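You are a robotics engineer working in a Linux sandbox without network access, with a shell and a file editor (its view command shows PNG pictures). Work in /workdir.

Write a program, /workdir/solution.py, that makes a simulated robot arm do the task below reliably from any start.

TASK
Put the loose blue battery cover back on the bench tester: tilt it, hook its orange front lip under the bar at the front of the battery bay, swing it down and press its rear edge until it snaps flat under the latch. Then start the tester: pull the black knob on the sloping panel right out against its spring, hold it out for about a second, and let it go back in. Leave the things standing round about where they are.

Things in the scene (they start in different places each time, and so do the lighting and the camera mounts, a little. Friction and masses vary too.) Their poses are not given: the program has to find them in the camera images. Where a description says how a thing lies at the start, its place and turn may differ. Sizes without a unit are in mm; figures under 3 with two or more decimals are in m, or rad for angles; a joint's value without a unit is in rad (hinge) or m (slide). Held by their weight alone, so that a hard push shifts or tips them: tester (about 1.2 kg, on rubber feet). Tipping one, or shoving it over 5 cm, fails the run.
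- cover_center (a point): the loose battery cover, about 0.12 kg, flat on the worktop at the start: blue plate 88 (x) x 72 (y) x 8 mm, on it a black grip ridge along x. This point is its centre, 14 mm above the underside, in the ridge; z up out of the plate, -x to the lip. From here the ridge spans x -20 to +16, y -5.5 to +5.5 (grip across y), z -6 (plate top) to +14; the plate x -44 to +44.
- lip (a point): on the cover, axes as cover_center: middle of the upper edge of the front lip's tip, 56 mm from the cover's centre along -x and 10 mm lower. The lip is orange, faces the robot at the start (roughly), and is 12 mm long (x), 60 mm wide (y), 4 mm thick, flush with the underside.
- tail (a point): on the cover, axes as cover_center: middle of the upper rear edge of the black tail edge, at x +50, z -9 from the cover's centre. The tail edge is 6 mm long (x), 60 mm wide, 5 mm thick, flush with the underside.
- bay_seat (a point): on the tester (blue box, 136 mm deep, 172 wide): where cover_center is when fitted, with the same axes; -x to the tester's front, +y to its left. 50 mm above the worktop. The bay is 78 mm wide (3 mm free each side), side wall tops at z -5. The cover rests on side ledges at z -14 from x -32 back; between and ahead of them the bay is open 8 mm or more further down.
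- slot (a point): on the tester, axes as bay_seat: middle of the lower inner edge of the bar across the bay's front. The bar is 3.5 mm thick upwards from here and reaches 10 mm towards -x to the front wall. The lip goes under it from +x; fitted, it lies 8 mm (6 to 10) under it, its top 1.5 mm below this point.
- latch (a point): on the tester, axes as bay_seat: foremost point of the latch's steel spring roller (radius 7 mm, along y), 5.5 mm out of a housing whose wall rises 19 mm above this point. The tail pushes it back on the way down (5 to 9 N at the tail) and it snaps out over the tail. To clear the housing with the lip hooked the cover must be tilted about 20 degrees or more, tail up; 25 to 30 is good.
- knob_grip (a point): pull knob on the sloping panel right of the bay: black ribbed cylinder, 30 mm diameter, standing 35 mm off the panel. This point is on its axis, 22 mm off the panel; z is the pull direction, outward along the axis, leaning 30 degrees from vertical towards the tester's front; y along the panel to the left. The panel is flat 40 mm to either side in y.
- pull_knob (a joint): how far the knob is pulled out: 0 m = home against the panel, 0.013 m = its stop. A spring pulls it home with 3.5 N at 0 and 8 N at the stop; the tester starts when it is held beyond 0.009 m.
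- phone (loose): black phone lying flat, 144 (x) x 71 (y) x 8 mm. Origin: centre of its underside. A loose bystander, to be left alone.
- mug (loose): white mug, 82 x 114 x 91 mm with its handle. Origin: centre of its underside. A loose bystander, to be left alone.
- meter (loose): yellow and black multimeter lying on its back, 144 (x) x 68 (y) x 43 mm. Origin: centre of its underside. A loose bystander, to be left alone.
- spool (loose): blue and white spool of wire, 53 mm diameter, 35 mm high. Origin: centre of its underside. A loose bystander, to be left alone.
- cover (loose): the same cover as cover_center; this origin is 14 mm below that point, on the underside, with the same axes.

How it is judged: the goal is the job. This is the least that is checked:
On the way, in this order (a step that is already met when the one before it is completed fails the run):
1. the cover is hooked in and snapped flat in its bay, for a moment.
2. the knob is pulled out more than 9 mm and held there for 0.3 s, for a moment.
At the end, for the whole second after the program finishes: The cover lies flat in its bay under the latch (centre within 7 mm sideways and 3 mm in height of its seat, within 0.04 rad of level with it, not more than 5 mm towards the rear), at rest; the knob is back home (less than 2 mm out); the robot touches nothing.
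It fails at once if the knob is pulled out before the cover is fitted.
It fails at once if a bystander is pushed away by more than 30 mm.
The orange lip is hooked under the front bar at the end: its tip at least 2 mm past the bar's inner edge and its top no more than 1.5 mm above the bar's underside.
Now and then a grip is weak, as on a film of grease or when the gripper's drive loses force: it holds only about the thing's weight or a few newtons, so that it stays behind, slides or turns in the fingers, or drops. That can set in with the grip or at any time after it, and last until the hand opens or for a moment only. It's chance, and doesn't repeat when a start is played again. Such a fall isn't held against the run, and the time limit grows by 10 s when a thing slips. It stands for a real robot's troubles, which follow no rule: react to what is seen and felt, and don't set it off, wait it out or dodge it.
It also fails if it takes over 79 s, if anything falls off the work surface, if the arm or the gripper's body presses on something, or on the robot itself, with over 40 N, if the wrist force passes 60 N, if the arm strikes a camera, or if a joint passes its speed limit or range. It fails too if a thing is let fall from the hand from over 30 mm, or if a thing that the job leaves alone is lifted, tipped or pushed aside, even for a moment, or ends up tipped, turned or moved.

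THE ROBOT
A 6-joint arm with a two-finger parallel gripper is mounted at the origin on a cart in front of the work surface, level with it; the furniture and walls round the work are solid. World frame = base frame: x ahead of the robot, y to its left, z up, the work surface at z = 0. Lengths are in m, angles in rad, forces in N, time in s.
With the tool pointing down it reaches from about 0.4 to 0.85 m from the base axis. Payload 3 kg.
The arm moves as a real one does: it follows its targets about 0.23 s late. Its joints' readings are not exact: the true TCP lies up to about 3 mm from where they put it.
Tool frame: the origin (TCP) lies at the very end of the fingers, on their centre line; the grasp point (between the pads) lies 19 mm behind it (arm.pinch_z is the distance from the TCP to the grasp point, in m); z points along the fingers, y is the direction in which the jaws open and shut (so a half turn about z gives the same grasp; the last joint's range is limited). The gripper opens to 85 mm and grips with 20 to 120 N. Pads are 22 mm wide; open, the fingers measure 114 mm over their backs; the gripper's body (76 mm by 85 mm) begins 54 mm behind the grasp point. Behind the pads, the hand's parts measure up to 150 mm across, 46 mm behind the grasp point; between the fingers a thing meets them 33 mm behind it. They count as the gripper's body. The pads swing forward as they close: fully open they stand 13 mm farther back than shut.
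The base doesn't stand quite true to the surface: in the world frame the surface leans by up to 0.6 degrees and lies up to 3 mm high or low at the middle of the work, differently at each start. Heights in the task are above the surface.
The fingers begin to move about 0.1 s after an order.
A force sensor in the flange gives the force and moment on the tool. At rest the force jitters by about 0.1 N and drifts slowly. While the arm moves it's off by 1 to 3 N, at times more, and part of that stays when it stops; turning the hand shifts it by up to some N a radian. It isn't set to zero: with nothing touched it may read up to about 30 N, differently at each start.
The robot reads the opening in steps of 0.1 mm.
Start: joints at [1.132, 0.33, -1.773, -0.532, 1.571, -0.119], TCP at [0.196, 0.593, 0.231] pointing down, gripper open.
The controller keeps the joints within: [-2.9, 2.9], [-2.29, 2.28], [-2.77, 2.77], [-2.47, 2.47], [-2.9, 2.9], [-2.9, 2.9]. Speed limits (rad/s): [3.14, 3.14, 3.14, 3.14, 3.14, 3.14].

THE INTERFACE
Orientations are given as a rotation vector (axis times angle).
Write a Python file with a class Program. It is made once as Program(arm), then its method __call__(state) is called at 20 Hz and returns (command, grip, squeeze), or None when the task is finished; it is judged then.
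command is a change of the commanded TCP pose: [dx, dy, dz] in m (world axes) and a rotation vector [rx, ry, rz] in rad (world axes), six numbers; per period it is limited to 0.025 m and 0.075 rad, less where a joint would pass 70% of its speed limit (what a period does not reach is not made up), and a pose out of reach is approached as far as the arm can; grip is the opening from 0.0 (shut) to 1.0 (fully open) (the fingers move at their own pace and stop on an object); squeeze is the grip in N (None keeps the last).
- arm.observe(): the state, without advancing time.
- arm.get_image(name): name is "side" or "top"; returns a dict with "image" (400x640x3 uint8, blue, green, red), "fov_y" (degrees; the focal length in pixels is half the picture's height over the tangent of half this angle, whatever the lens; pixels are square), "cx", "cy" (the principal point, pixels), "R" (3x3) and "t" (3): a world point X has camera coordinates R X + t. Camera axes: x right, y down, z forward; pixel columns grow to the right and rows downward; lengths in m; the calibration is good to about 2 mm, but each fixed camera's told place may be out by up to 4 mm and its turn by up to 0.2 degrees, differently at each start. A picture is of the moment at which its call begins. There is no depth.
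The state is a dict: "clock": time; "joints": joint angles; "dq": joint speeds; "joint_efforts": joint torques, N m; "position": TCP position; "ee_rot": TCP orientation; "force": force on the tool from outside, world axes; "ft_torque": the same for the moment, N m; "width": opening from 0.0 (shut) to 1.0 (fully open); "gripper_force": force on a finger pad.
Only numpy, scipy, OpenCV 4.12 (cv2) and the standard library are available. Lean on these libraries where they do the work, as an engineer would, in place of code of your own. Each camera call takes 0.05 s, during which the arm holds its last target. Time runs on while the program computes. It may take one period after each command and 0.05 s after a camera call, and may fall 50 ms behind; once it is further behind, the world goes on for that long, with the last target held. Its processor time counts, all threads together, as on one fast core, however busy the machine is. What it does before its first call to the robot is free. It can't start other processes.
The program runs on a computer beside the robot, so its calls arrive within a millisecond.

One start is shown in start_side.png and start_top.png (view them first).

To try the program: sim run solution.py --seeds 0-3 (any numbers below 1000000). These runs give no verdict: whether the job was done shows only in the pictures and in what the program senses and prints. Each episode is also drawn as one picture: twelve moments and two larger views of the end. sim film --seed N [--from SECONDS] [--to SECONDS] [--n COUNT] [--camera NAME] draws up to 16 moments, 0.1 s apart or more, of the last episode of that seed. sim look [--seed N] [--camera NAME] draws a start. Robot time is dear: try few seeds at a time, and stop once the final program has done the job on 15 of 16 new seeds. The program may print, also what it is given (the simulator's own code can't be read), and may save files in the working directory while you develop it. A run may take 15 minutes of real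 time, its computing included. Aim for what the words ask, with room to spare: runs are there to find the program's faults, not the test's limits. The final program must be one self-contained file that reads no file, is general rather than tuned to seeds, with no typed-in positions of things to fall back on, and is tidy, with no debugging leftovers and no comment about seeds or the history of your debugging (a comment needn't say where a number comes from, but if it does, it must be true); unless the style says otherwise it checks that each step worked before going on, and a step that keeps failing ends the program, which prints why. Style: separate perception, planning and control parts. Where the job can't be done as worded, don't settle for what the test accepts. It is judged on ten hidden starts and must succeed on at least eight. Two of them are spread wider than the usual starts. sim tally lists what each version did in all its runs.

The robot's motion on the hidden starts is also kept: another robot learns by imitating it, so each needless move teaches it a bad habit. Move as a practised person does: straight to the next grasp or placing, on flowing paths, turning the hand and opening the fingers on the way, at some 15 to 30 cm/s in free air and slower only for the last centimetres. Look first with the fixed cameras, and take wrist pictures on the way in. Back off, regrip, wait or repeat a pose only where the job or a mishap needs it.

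View /workdir/start_side.png

View /workdir/start_top.png

```bash
cd /workdir; ls -la; sim --help; nproc; python3 -V; python3 -c "import scipy,numpy,cv2;print(scipy.__version__,numpy.__version__)"; python3 -c "import matplotlib"
```

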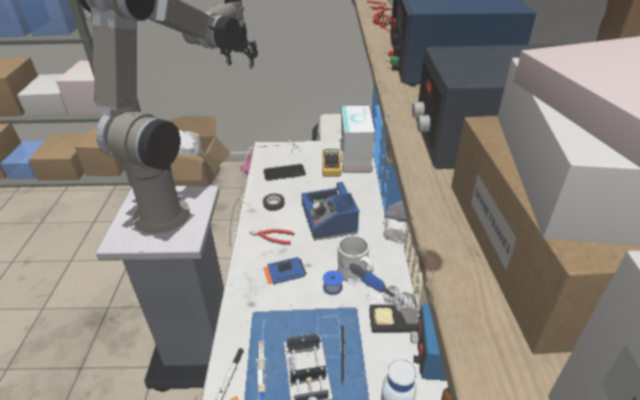

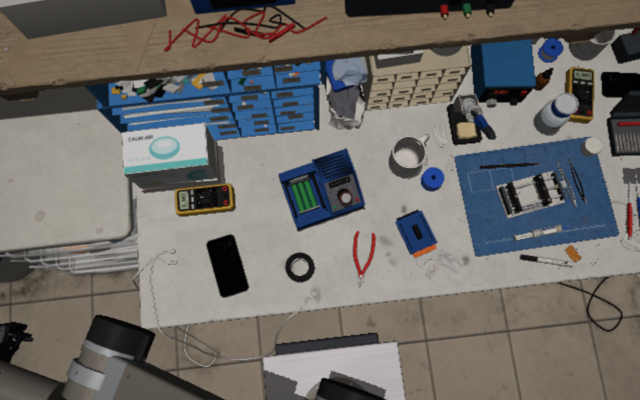

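```text
total 624
drwxr-xr-x  3 agent agent   4096 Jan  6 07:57 .
drwxr-xr-x 23 root  root    4096 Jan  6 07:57 ..
drwxr-xr-x  2 agent agent   4096 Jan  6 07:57 pics
-rw-r--r--  1 agent agent 291625 Jan  1  1970 start_side.png
-rw-r--r--  1 agent agent 331661 Jan  1  1970 start_top.png
usage: sim [-h] {run,look,film,tally} ...

positional arguments:
  {run,look,film,tally}

options:
  -h, --help            show this help message and exit
4
Python 3.13.15
1.16.1 2.3.5
Traceback (most recent call last):
  File "<string>", line 1, in <module>
    import matplotlib
ModuleNotFoundError: No module named 'matplotlib'
```

```bash
cd /workdir; for c in run look film tally; do sim $c --help; done; sim look --seed 1; ls pics
```

```bash
cd /workdir; python3 -c "
import cv2,numpy as np
a=cv2.imread('start_top.png')[130:280,260:460];b=cv2.imread('start_side.png')[160:310,220:420]
cv2.imwrite('z.png',cv2.resize(np.vstack([a,b]),None,fx=5,fy=5,interpolation=cv2.INTER_CUBIC))"
```

View /workdir/z.png

```text
usage: sim run [-h] [--seeds SEEDS] [--film] program

positional arguments:
  program

options:
  -h, --help     show this help message and exit
  --seeds SEEDS
  --film
usage: sim look [-h] [--seed SEED] [--camera CAMERA]

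options:
  -h, --help       show this help message and exit
  --seed SEED
  --camera CAMERA
usage: sim film [-h] [--seed SEED] [--from START] [--to STOP] [--n N]
                [--camera CAMERA]

options:
  -h, --help       show this help message and exit
  --seed SEED
  --from START
  --to STOP
  --n N
  --camera CAMERA
usage: sim tally [-h] [program]

positional arguments:
  program

options:
  -h, --help  show this help message and exit
picture: /workdir/pics/look_1.png
look_1.png
```

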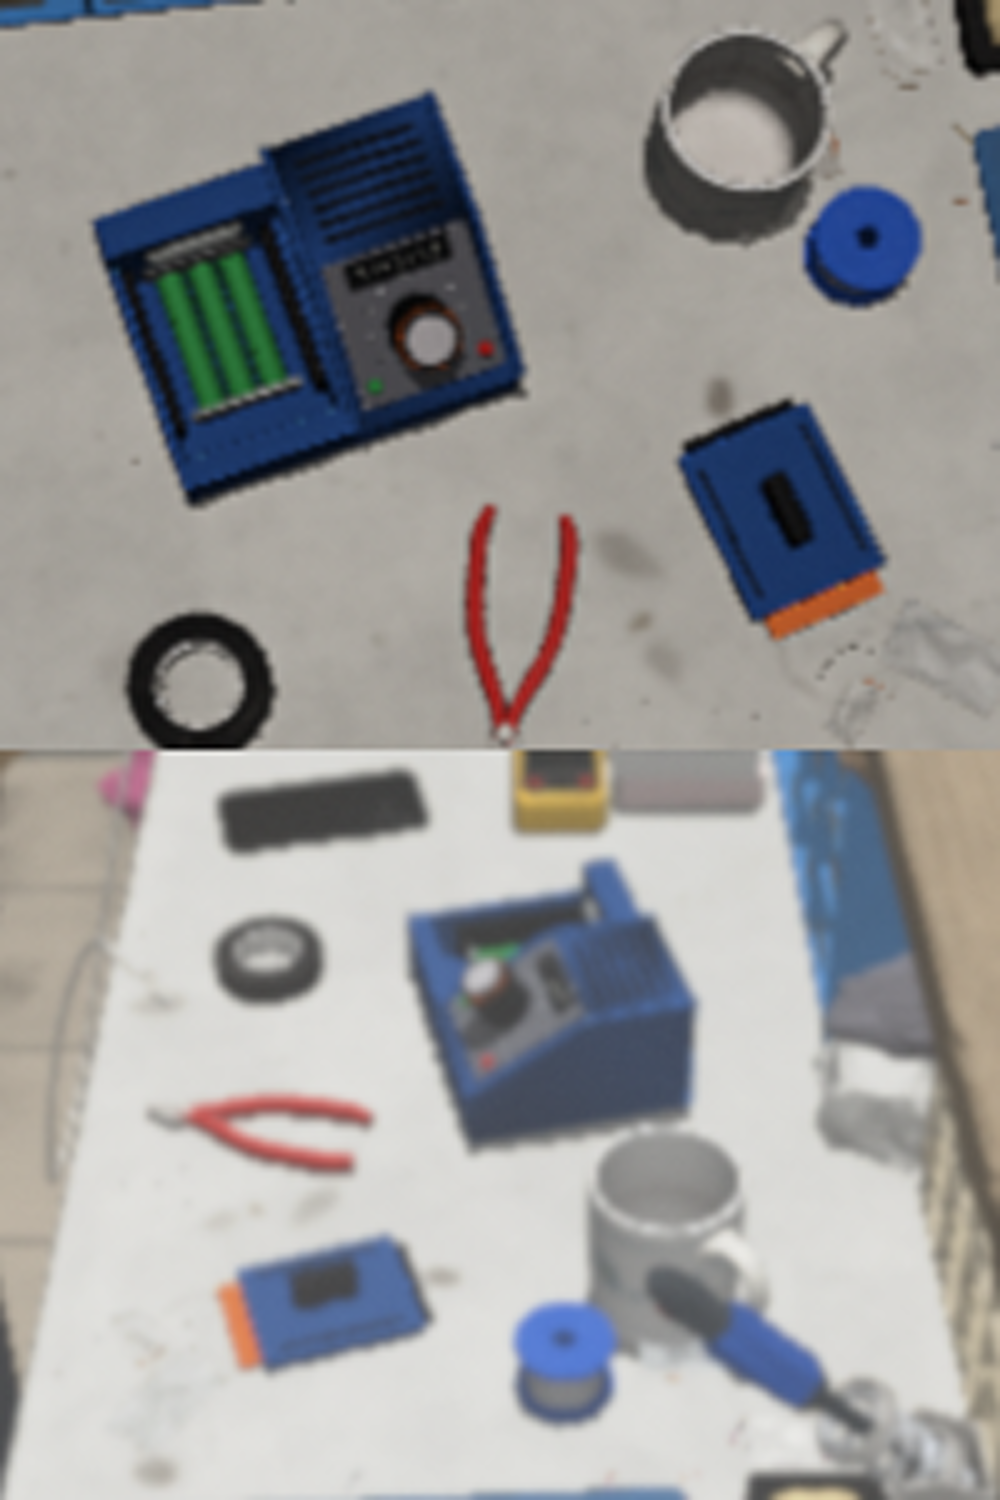

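```bash
cd /workdir; mkdir -p data; cat > grab.py <<'E'
import numpy as np, pickle, time, os
class Program:
    def __init__(s, arm):
        s.arm=arm
    def __call__(s, st):
        d={n:[s.arm.get_image(n) for _ in range(2)] for n in ('top','side')}
        d['st']=st
        k='%.5f'%d['top'][0]['t'][0]
        print(k, st, s.arm.pinch_z, [a for a in dir(s.arm) if a[0]!='_'])
        for n in ('top','side'):
            c=d[n][0]; print(n,{a:b for a,b in c.items() if a!='image'}, -np.array(c['R']).T@np.array(c['t']))
        pickle.dump(d,open('/workdir/data/g_%s.pkl'%k,'wb'))
        return None
E
time sim run grab.py --seeds 0-11 > grab.log; head -50 grab.log; ls data pics
```

View /workdir/pics/look_1.png

```text
seed 0: ran (1.5 s)
  peaks (forces smoothed over 0.04 s; joint_speed as a share of its limit): {'wrist_N': 0.02, 'joint_speed': 0.0}
  printed:
    0.02049 {'clock': 0.0, 'joints': array([ 1.13201443,  0.33038172, -1.77326749, -0.53166928,  1.57079973,
           -0.11901693]), 'dq': array([ 0.00145265, -0.00056501, -0.00337738, -0.00124178, -0.00230067,
           -0.00010891]), 'joint_efforts': array([-4.98587770e-02, -4.94762029e+01,  2.79764616e+01, -5.64954385e+00,
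           -2.10673114e-03,  5.32793749e-03]), 'position': array([0.19638252, 0.59309782, 0.23073703]), 'ee_rot': array([ 2.54630415e+00,  1.83911615e+00, -1.62807655e-03]), 'force': array([  4.31043309,   7.65366522, -12.77963766]), 'ft_torque': array([ 0.18971009, -0.25069681, -0.08469935]), 'gripper_force': 0.0, 'width': 0.9998126463700234} 0.0187 ['PlanningError', 'get_image', 'observe', 'pinch_z']
    top {'fov_y': 39.03796375024898, 'cx': 318.0829322425174, 'cy': 201.2222646241654, 'R': array([[-0.00299981, -0.99998606, -0.00434636],
           [-0.97824377,  0.00383613, -0.20742325],
           [ 0.20743703,  0.00362956, -0.97824164]]), 't': array([0.02049461, 0.4861156 , 1.29305938])} [0.20737265 0.01393628 1.36584529]
    side {'fov_y': 47.6316118839939, 'cx': 317.641740309734, 'cy': 189.7825403014631, 'R': array([[ 0.99972649,  0.0153294 , -0.0176622 ],
           [-0.00499368, -0.59788126, -0.80156912],
           [-0.02284747,  0.80143809, -0.59764119]]), 't': array([-0.45989936,  0.06437591,  1.39897209])} [ 0.49205801 -1.07565038  0.87956225]
seed 1: ran (1.5 s)
  peaks (forces smoothed over 0.04 s; joint_speed as a share of its limit): {'wrist_N': 0.02, 'joint_speed': 0.0}
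  printed:
    0.00783 {'clock': 0.0, 'joints': array([ 1.13214471,  0.3303881 , -1.77328044, -0.53167646,  1.57080303,
           -0.11899594]), 'dq': array([-0.00024003,  0.0007805 , -0.00314687, -0.00020245,  0.00312979,
            0.0022029 ]), 'joint_efforts': array([-3.12066930e-01, -4.92028705e+01,  2.30272525e+01, -5.65428653e+00,
            7.79130031e-03,  1.23221994e-02]), 'position': array([0.19630301, 0.5931204 , 0.23072822]), 'ee_rot': array([ 2.54620113e+00,  1.83925348e+00, -1.64720812e-03]), 'force': array([ 0.96543152, -7.74634763, -3.30754075]), 'ft_torque': array([-0.07091825,  0.0358232 , -0.08199319]), 'gripper_force': 0.0, 'width': 0.9998126463700234} 0.0187 ['PlanningError', 'get_image', 'observe', 'pinch_z']
    top {'fov_y': 39.03796375024898, 'cx': 318.0829322425174, 'cy': 201.2222646241654, 'R': array([[-0.0190303 , -0.99980491,  0.00529113],
           [-0.9843364 ,  0.01780764, -0.17539882],
           [ 0.17527037, -0.00854615, -0.98448324]]), 't': array([0.00782789, 0.4559232 , 1.30241167])} [0.22065658 0.01083805 1.36212944]
    side {'fov_y': 47.6316118839939, 'cx': 317.641740309734, 'cy': 189.7825403014631, 'R': array([[ 0.99914141,  0.03780775, -0.01694162],
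           [ 0.01044317, -0.6255492 , -0.78011482],
           [-0.0400922 ,  0.7792681 , -0.62540694]]), 't': array([-0.46087928,  0.03510455,  1.41726072])} [ 0.51693807 -1.06504164  0.90594223]
seed 2: ran (1.5 s)
  peaks (forces smoothed over 0.04 s; joint_speed as a share of its limit): {'wrist_N': 0.02, 'joint_speed': 0.0}
  printed:
    0.01823 {'clock': 0.0, 'joints': array([ 1.13199493,  0.33038943, -1.77327342, -0.53166992,  1.57079344,
           -0.11898965]), 'dq': array([-0.0009298 , -0.00116043,  0.00144811,  0.00140266,  0.00147994,
           -0.00201301]), 'joint_efforts': array([ 1.16443231e-02, -4.95732252e+01,  2.28967527e+01, -5.64777535e+00,
            2.31489021e-04, -9.55498876e-03]), 'position': array([0.19639432, 0.59309112, 0.23072941]), 'ee_rot': array([ 2.54633759e+00,  1.83904967e+00, -1.64112240e-03]), 'force': array([ -0.32792119,  -2.58195494, -11.08686615]), 'ft_torque': array([ 0.09003497,  0.15462352, -0.03670958]), 'gripper_force': 0.0, 'width': 0.9998126463700234} 0.0187 ['PlanningError', 'get_image', 'observe', 'pinch_z']
    top {'fov_y': 39.03796375024898, 'cx': 318.0829322425174, 'cy': 201.2222646241654, 'R': array([[-0.0241199 , -0.999608  , -0.01421545],
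           [-0.97881102,  0.02650557, -0.20304297],
           [ 0.20334017,  0.00901687, -0.97906663]]), 't': array([0.018225  , 0.46891983, 1.31778221])} [ 0.19146543 -0.00609339  1.38566654]
    side {'fov_y': 47.6316118839939, 'cx': 317.641740309734, 'cy': 189.7825403014631, 'R': array([[ 0.99969151,  0.02186585, -0.01178025],
           [ 0.00342033, -0.59097573, -0.80668209],
           [-0.02460063,  0.80639294, -0.5908682 ]]), 't': array([-0.47813515,  0.08116845,  1.40932111])} [ 0.51238022 -1.07804318  0.89256761]
seed 3: ran (1.5 s)
  peaks (forces smoothed over 0.04 s; joint_speed as a share of its limit): {'wrist_N': 0.02, 'joint_speed': 0.0}
  printed:
    0.01422 {'clock': 0.0, 'joints': array([ 1.13182844,  0.33038795, -1.77328132, -0.53167083,  1.57081077,
           -0.11900011]), 'dq': array([-0.00111737,  0.00153005,  0.0001804 ,  0.00165082, -0.00055198,
           -0.00133159]), 'joint_efforts': array([ 3.44688248e-01, -4.95823530e+01,  2.28958054e+01, -5.63299260e+00,
            1.51904142e-02, -1.88468544e-03]), 'position': array([0.19648831, 0.59305757, 0.23072657]), 'ee_rot': array([ 2.54649124e+00,  1.83885836e+00, -1.66197942e-03]), 'force': array([3.74935075, 0.28972321, 0.94548193]), 'ft_torque': array([-0.00033426, -0.05008888, -0.01743589]), 'gripper_force': 0.0, 'width': 0.9998126463700234} 0.0187 ['PlanningError', 'get_image', 'observe', 'pinch_z']
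    top {'fov_y': 39.03796375024898, 'cx': 318.0829322425174, 'cy': 201.2222646241654, 'R': array([[-0.01227991, -0.9998813 , -0.00930517],
           [-0.97970253,  0.01389311, -0.19997482],
           [ 0.20008036,  0.00666063, -0.97975685]]), 't': array([0.01421928, 0.46711854, 1.31007181])} [ 1.95692181e-01 -9.98038562e-04  1.37709609e+00]
    side {'fov_y': 47.6316118839939, 'cx': 317.641740309734, 'cy': 189.7825403014631, 'R': array([[ 0.99900375,  0.03104198,  0.03206107],
data:
g_-0.00978.pkl
g_-0.01259.pkl
g_-0.01479.pkl
g_0.00124.pkl
g_0.00783.pkl
g_0.01422.pkl
g_0.01823.pkl
g_0.02049.pkl
g_0.02058.pkl
g_0.03147.pkl
g_0.04285.pkl
g_0.04315.pkl

pics:
look_1.png

real	0m27.858s
user	0m0.040s
sys	0m0.004s
```

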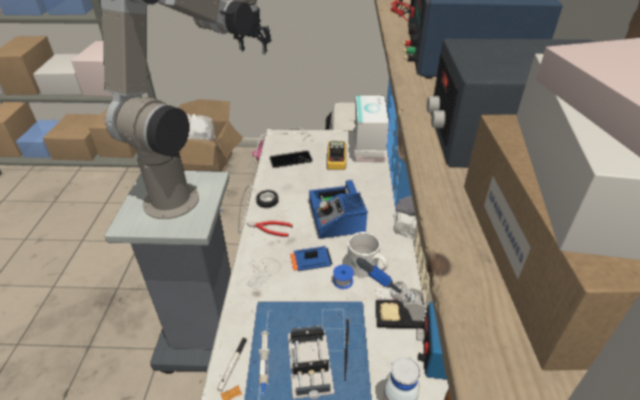

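```bash
cd /workdir; cat > util.py <<'E'
import pickle,glob,os,numpy as np,cv2
def load():
    return [pickle.load(open(f,'rb')) for f in sorted(glob.glob('/workdir/data/g_*.pkl'),key=os.path.getmtime)]
def proj(c,X):
    f=200/np.tan(np.radians(c['fov_y'])/2);P=np.asarray(X,float)@np.array(c['R']).T+c['t']
    return np.stack([c['cx']+f*P[...,0]/P[...,2],c['cy']+f*P[...,1]/P[...,2]],-1)
def grid(ims,n):
    while len(ims)%n: ims.append(ims[0]*0)
    return np.vstack([np.hstack(ims[i:i+n]) for i in range(0,len(ims),n)])
E
python3 -c "
from util import *
D=load()
cv2.imwrite('z.png',grid([cv2.resize(d['top'][0]['image'][100:320,200:500],None,fx=2,fy=2,interpolation=cv2.INTER_CUBIC) for d in D],3))
cv2.imwrite('z2.png',grid([cv2.resize(d['side'][0]['image'][130:330,220:440],None,fx=2,fy=2,interpolation=cv2.INTER_CUBIC) for d in D],4))
for n in ('top','side'):print((D[0][n][0]['image'].astype(float)-D[0][n][1]['image']).std())
"
```

View /workdir/z.png

View /workdir/z2.png

```text
0.8196326369039252
0.8840755909945596
```

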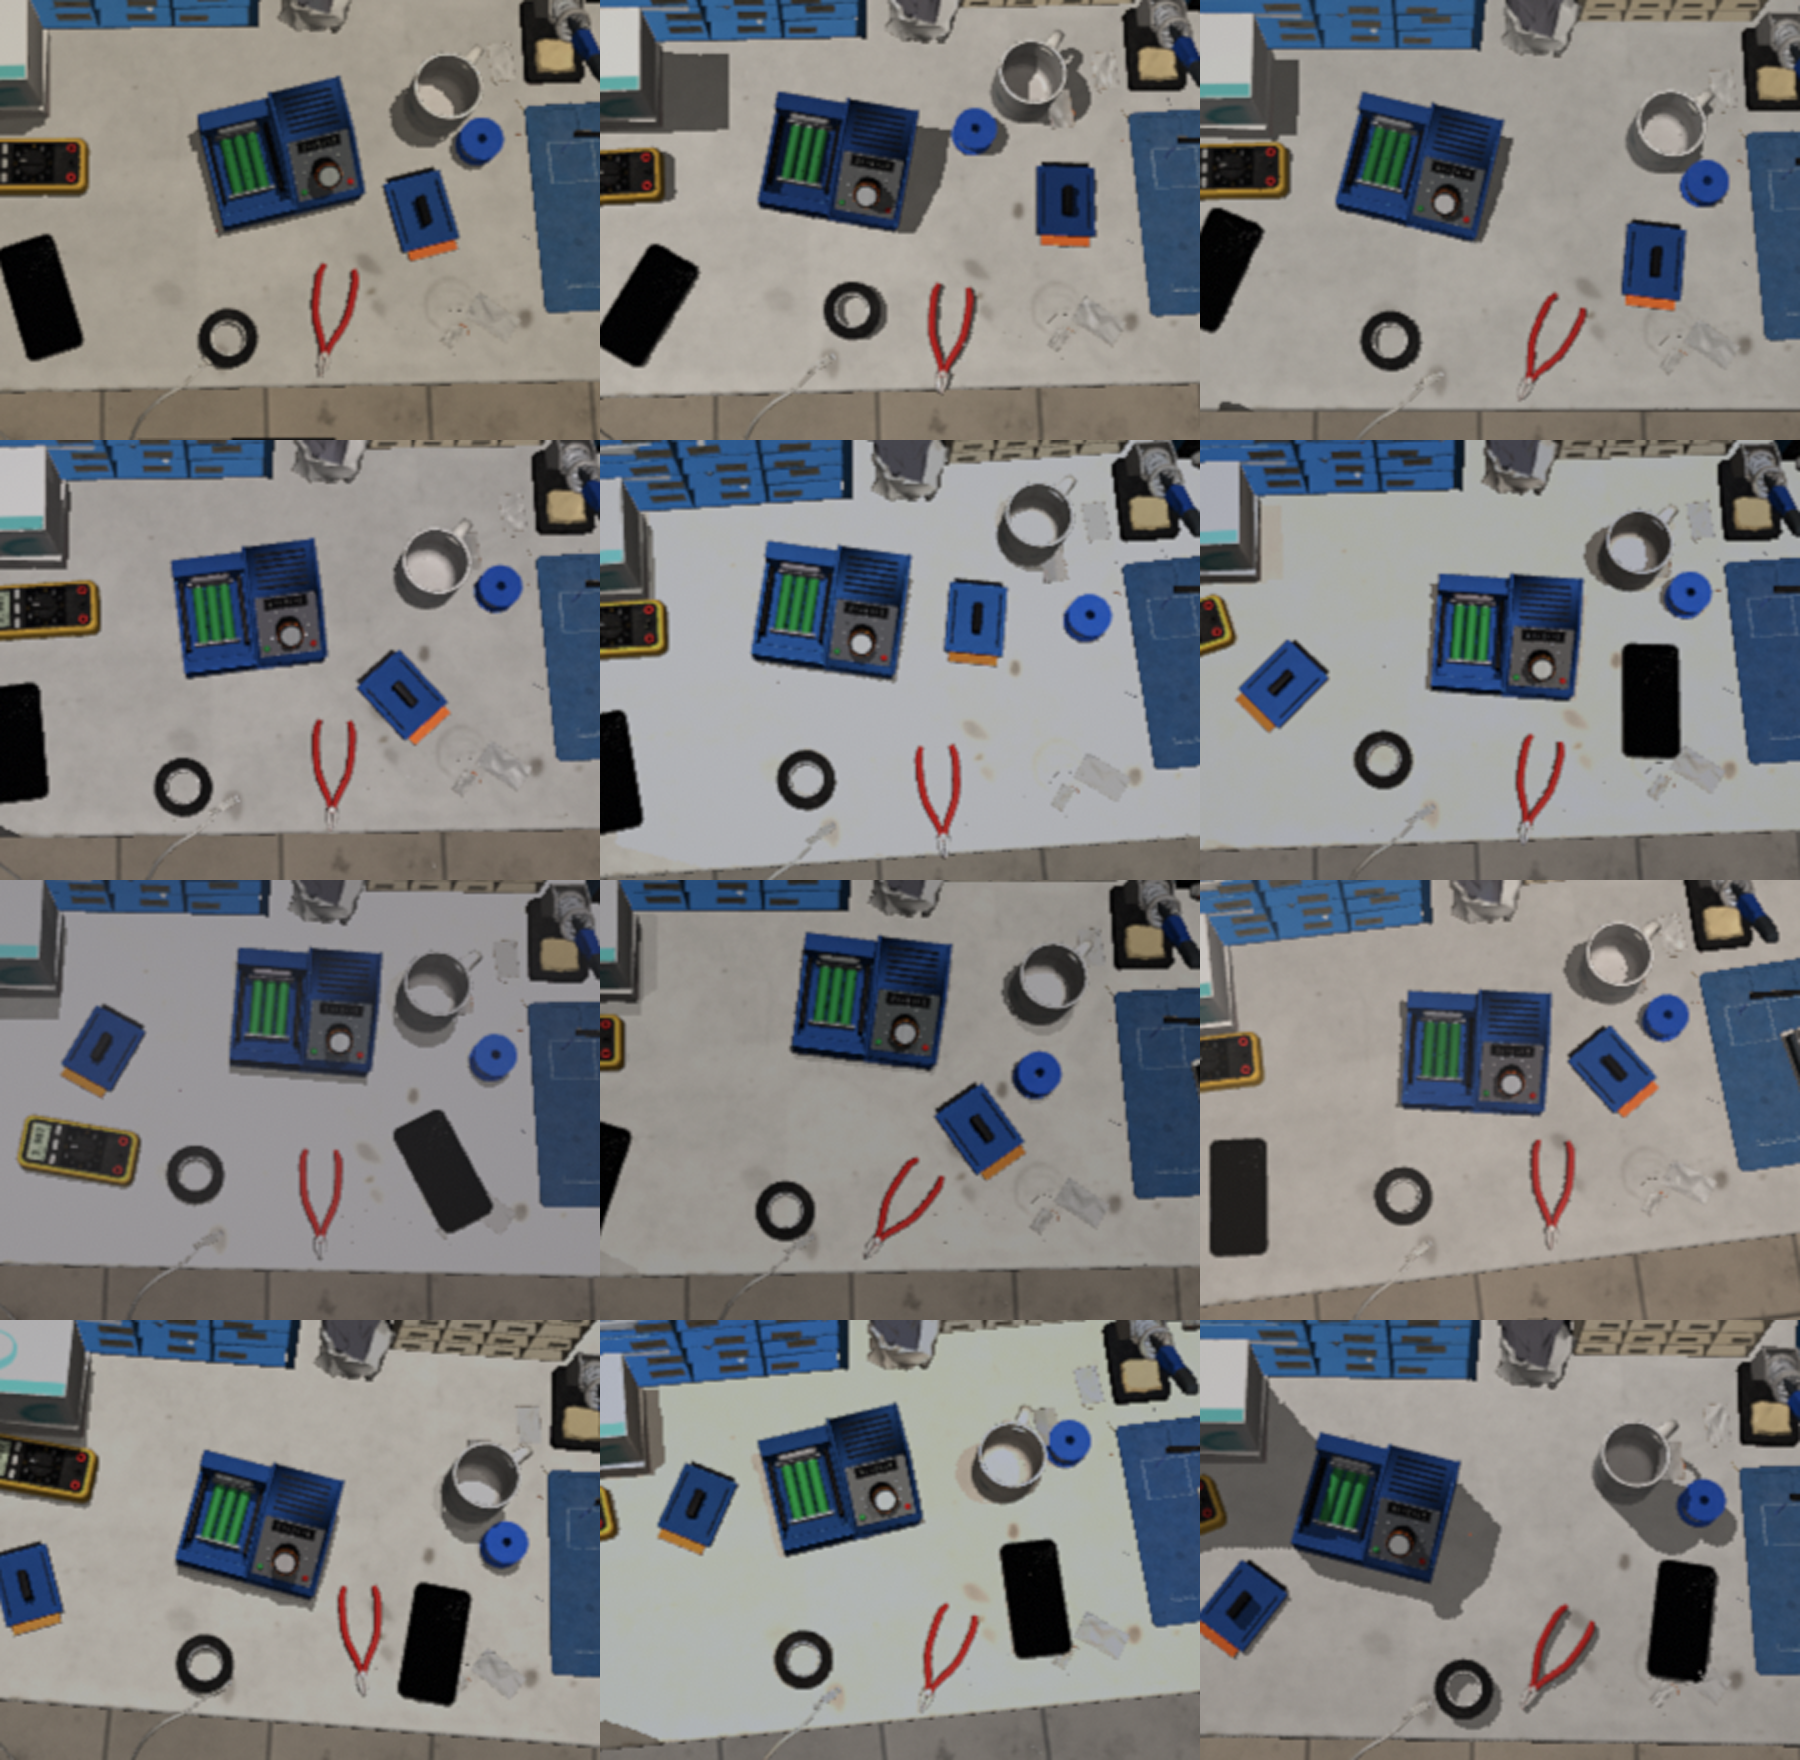

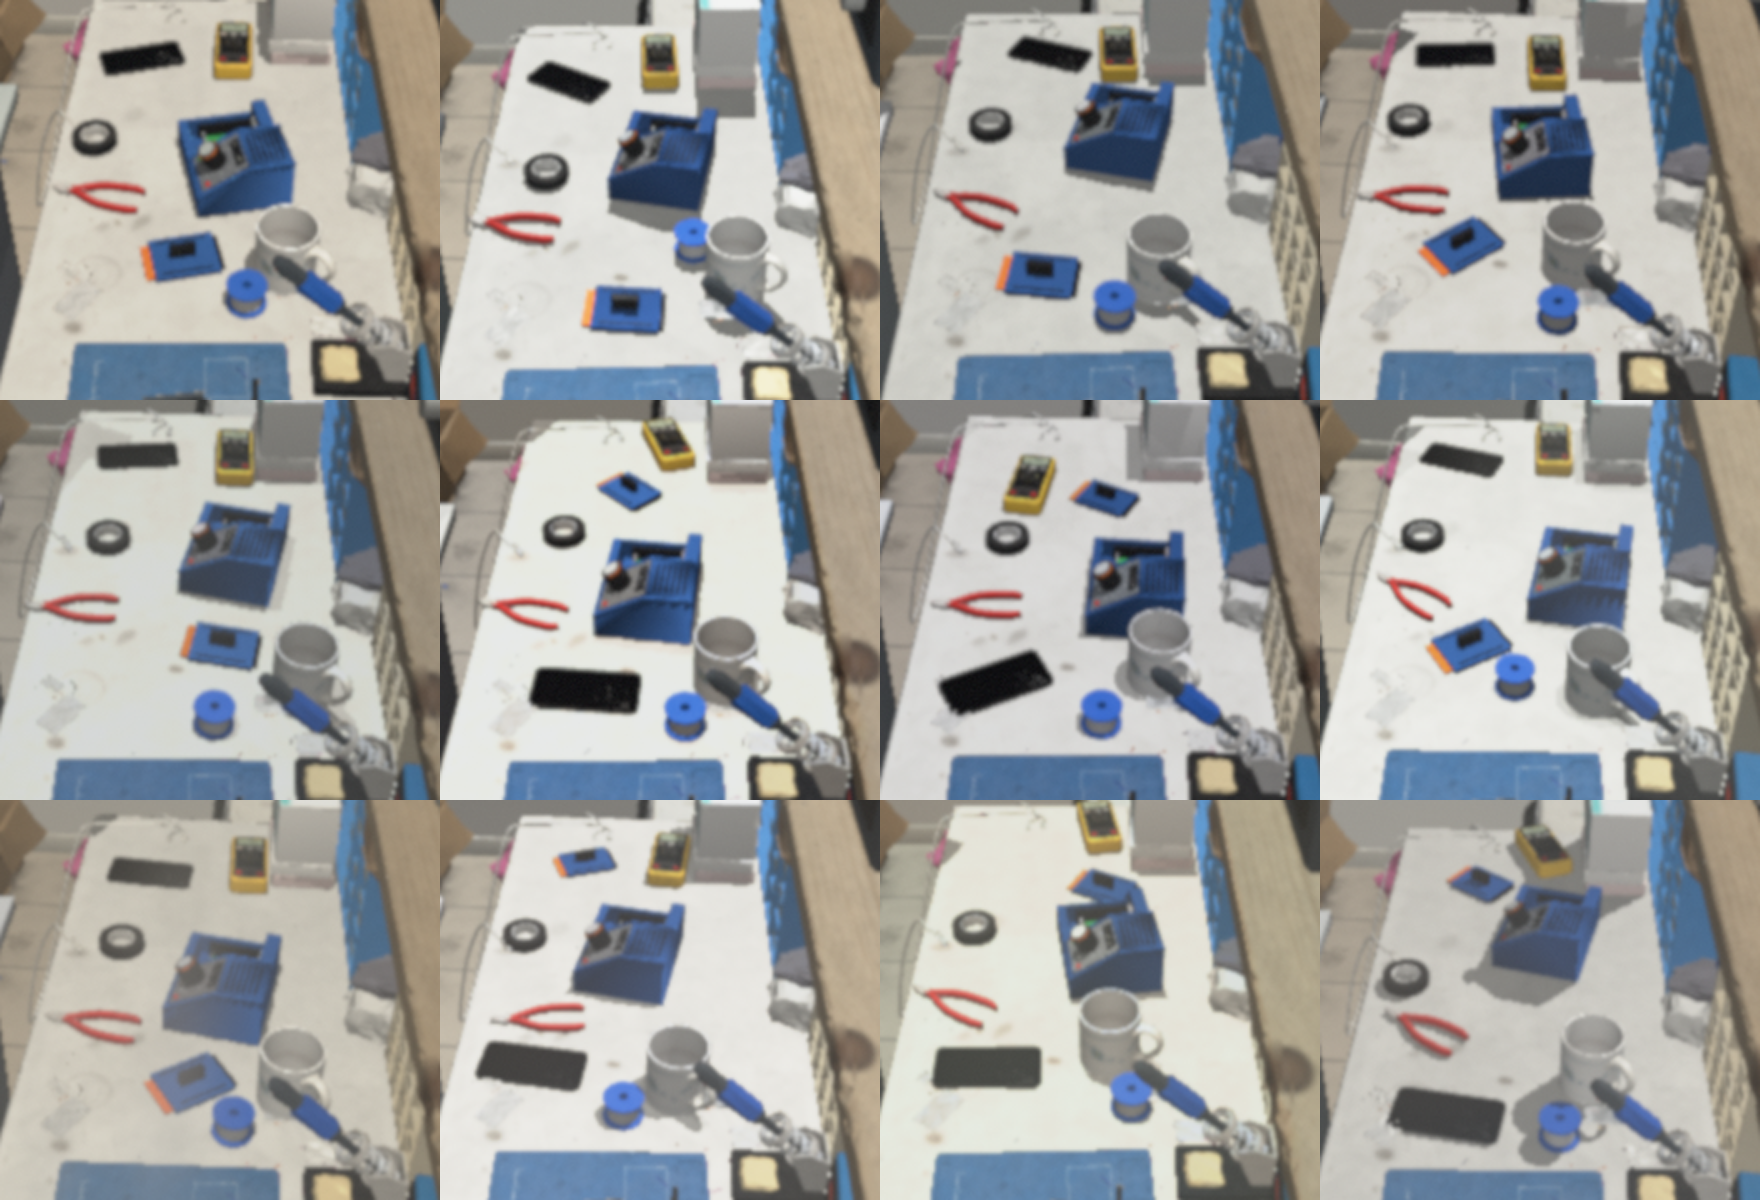

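```bash
cd /workdir; sim look --seed 0 --camera x; sim film --seed 0 --camera x; python3 -c "
from util import *
D=load()
def z(im,c,r=50):
    a=im[c[1]-r:c[1]+r,c[0]-r:c[0]+r].astype(float)/255
    return cv2.resize((a**0.6*255).astype(np.uint8),None,fx=6,fy=6,interpolation=cv2.INTER_CUBIC)
cv2.imwrite('z.png',grid([z(D[0]['top'][0]['image'],(340,176)),z(D[4]['top'][0]['image'],(316,185)),z(D[5]['top'][0]['image'],(352,198)),z(D[0]['side'][0]['image'],(338,210)),z(D[4]['side'][0]['image'],(337,205)),z(D[5]['side'][0]['image'],(324,222))],3))
cv2.imwrite('z2.png',grid([D[i][n][0]['image'] for i in (2,8,10) for n in ('top','side')],2))
"
```

View /workdir/z.png

View /workdir/z2.png

```text
refused: cameras: side, top
refused: cameras: side, top
```

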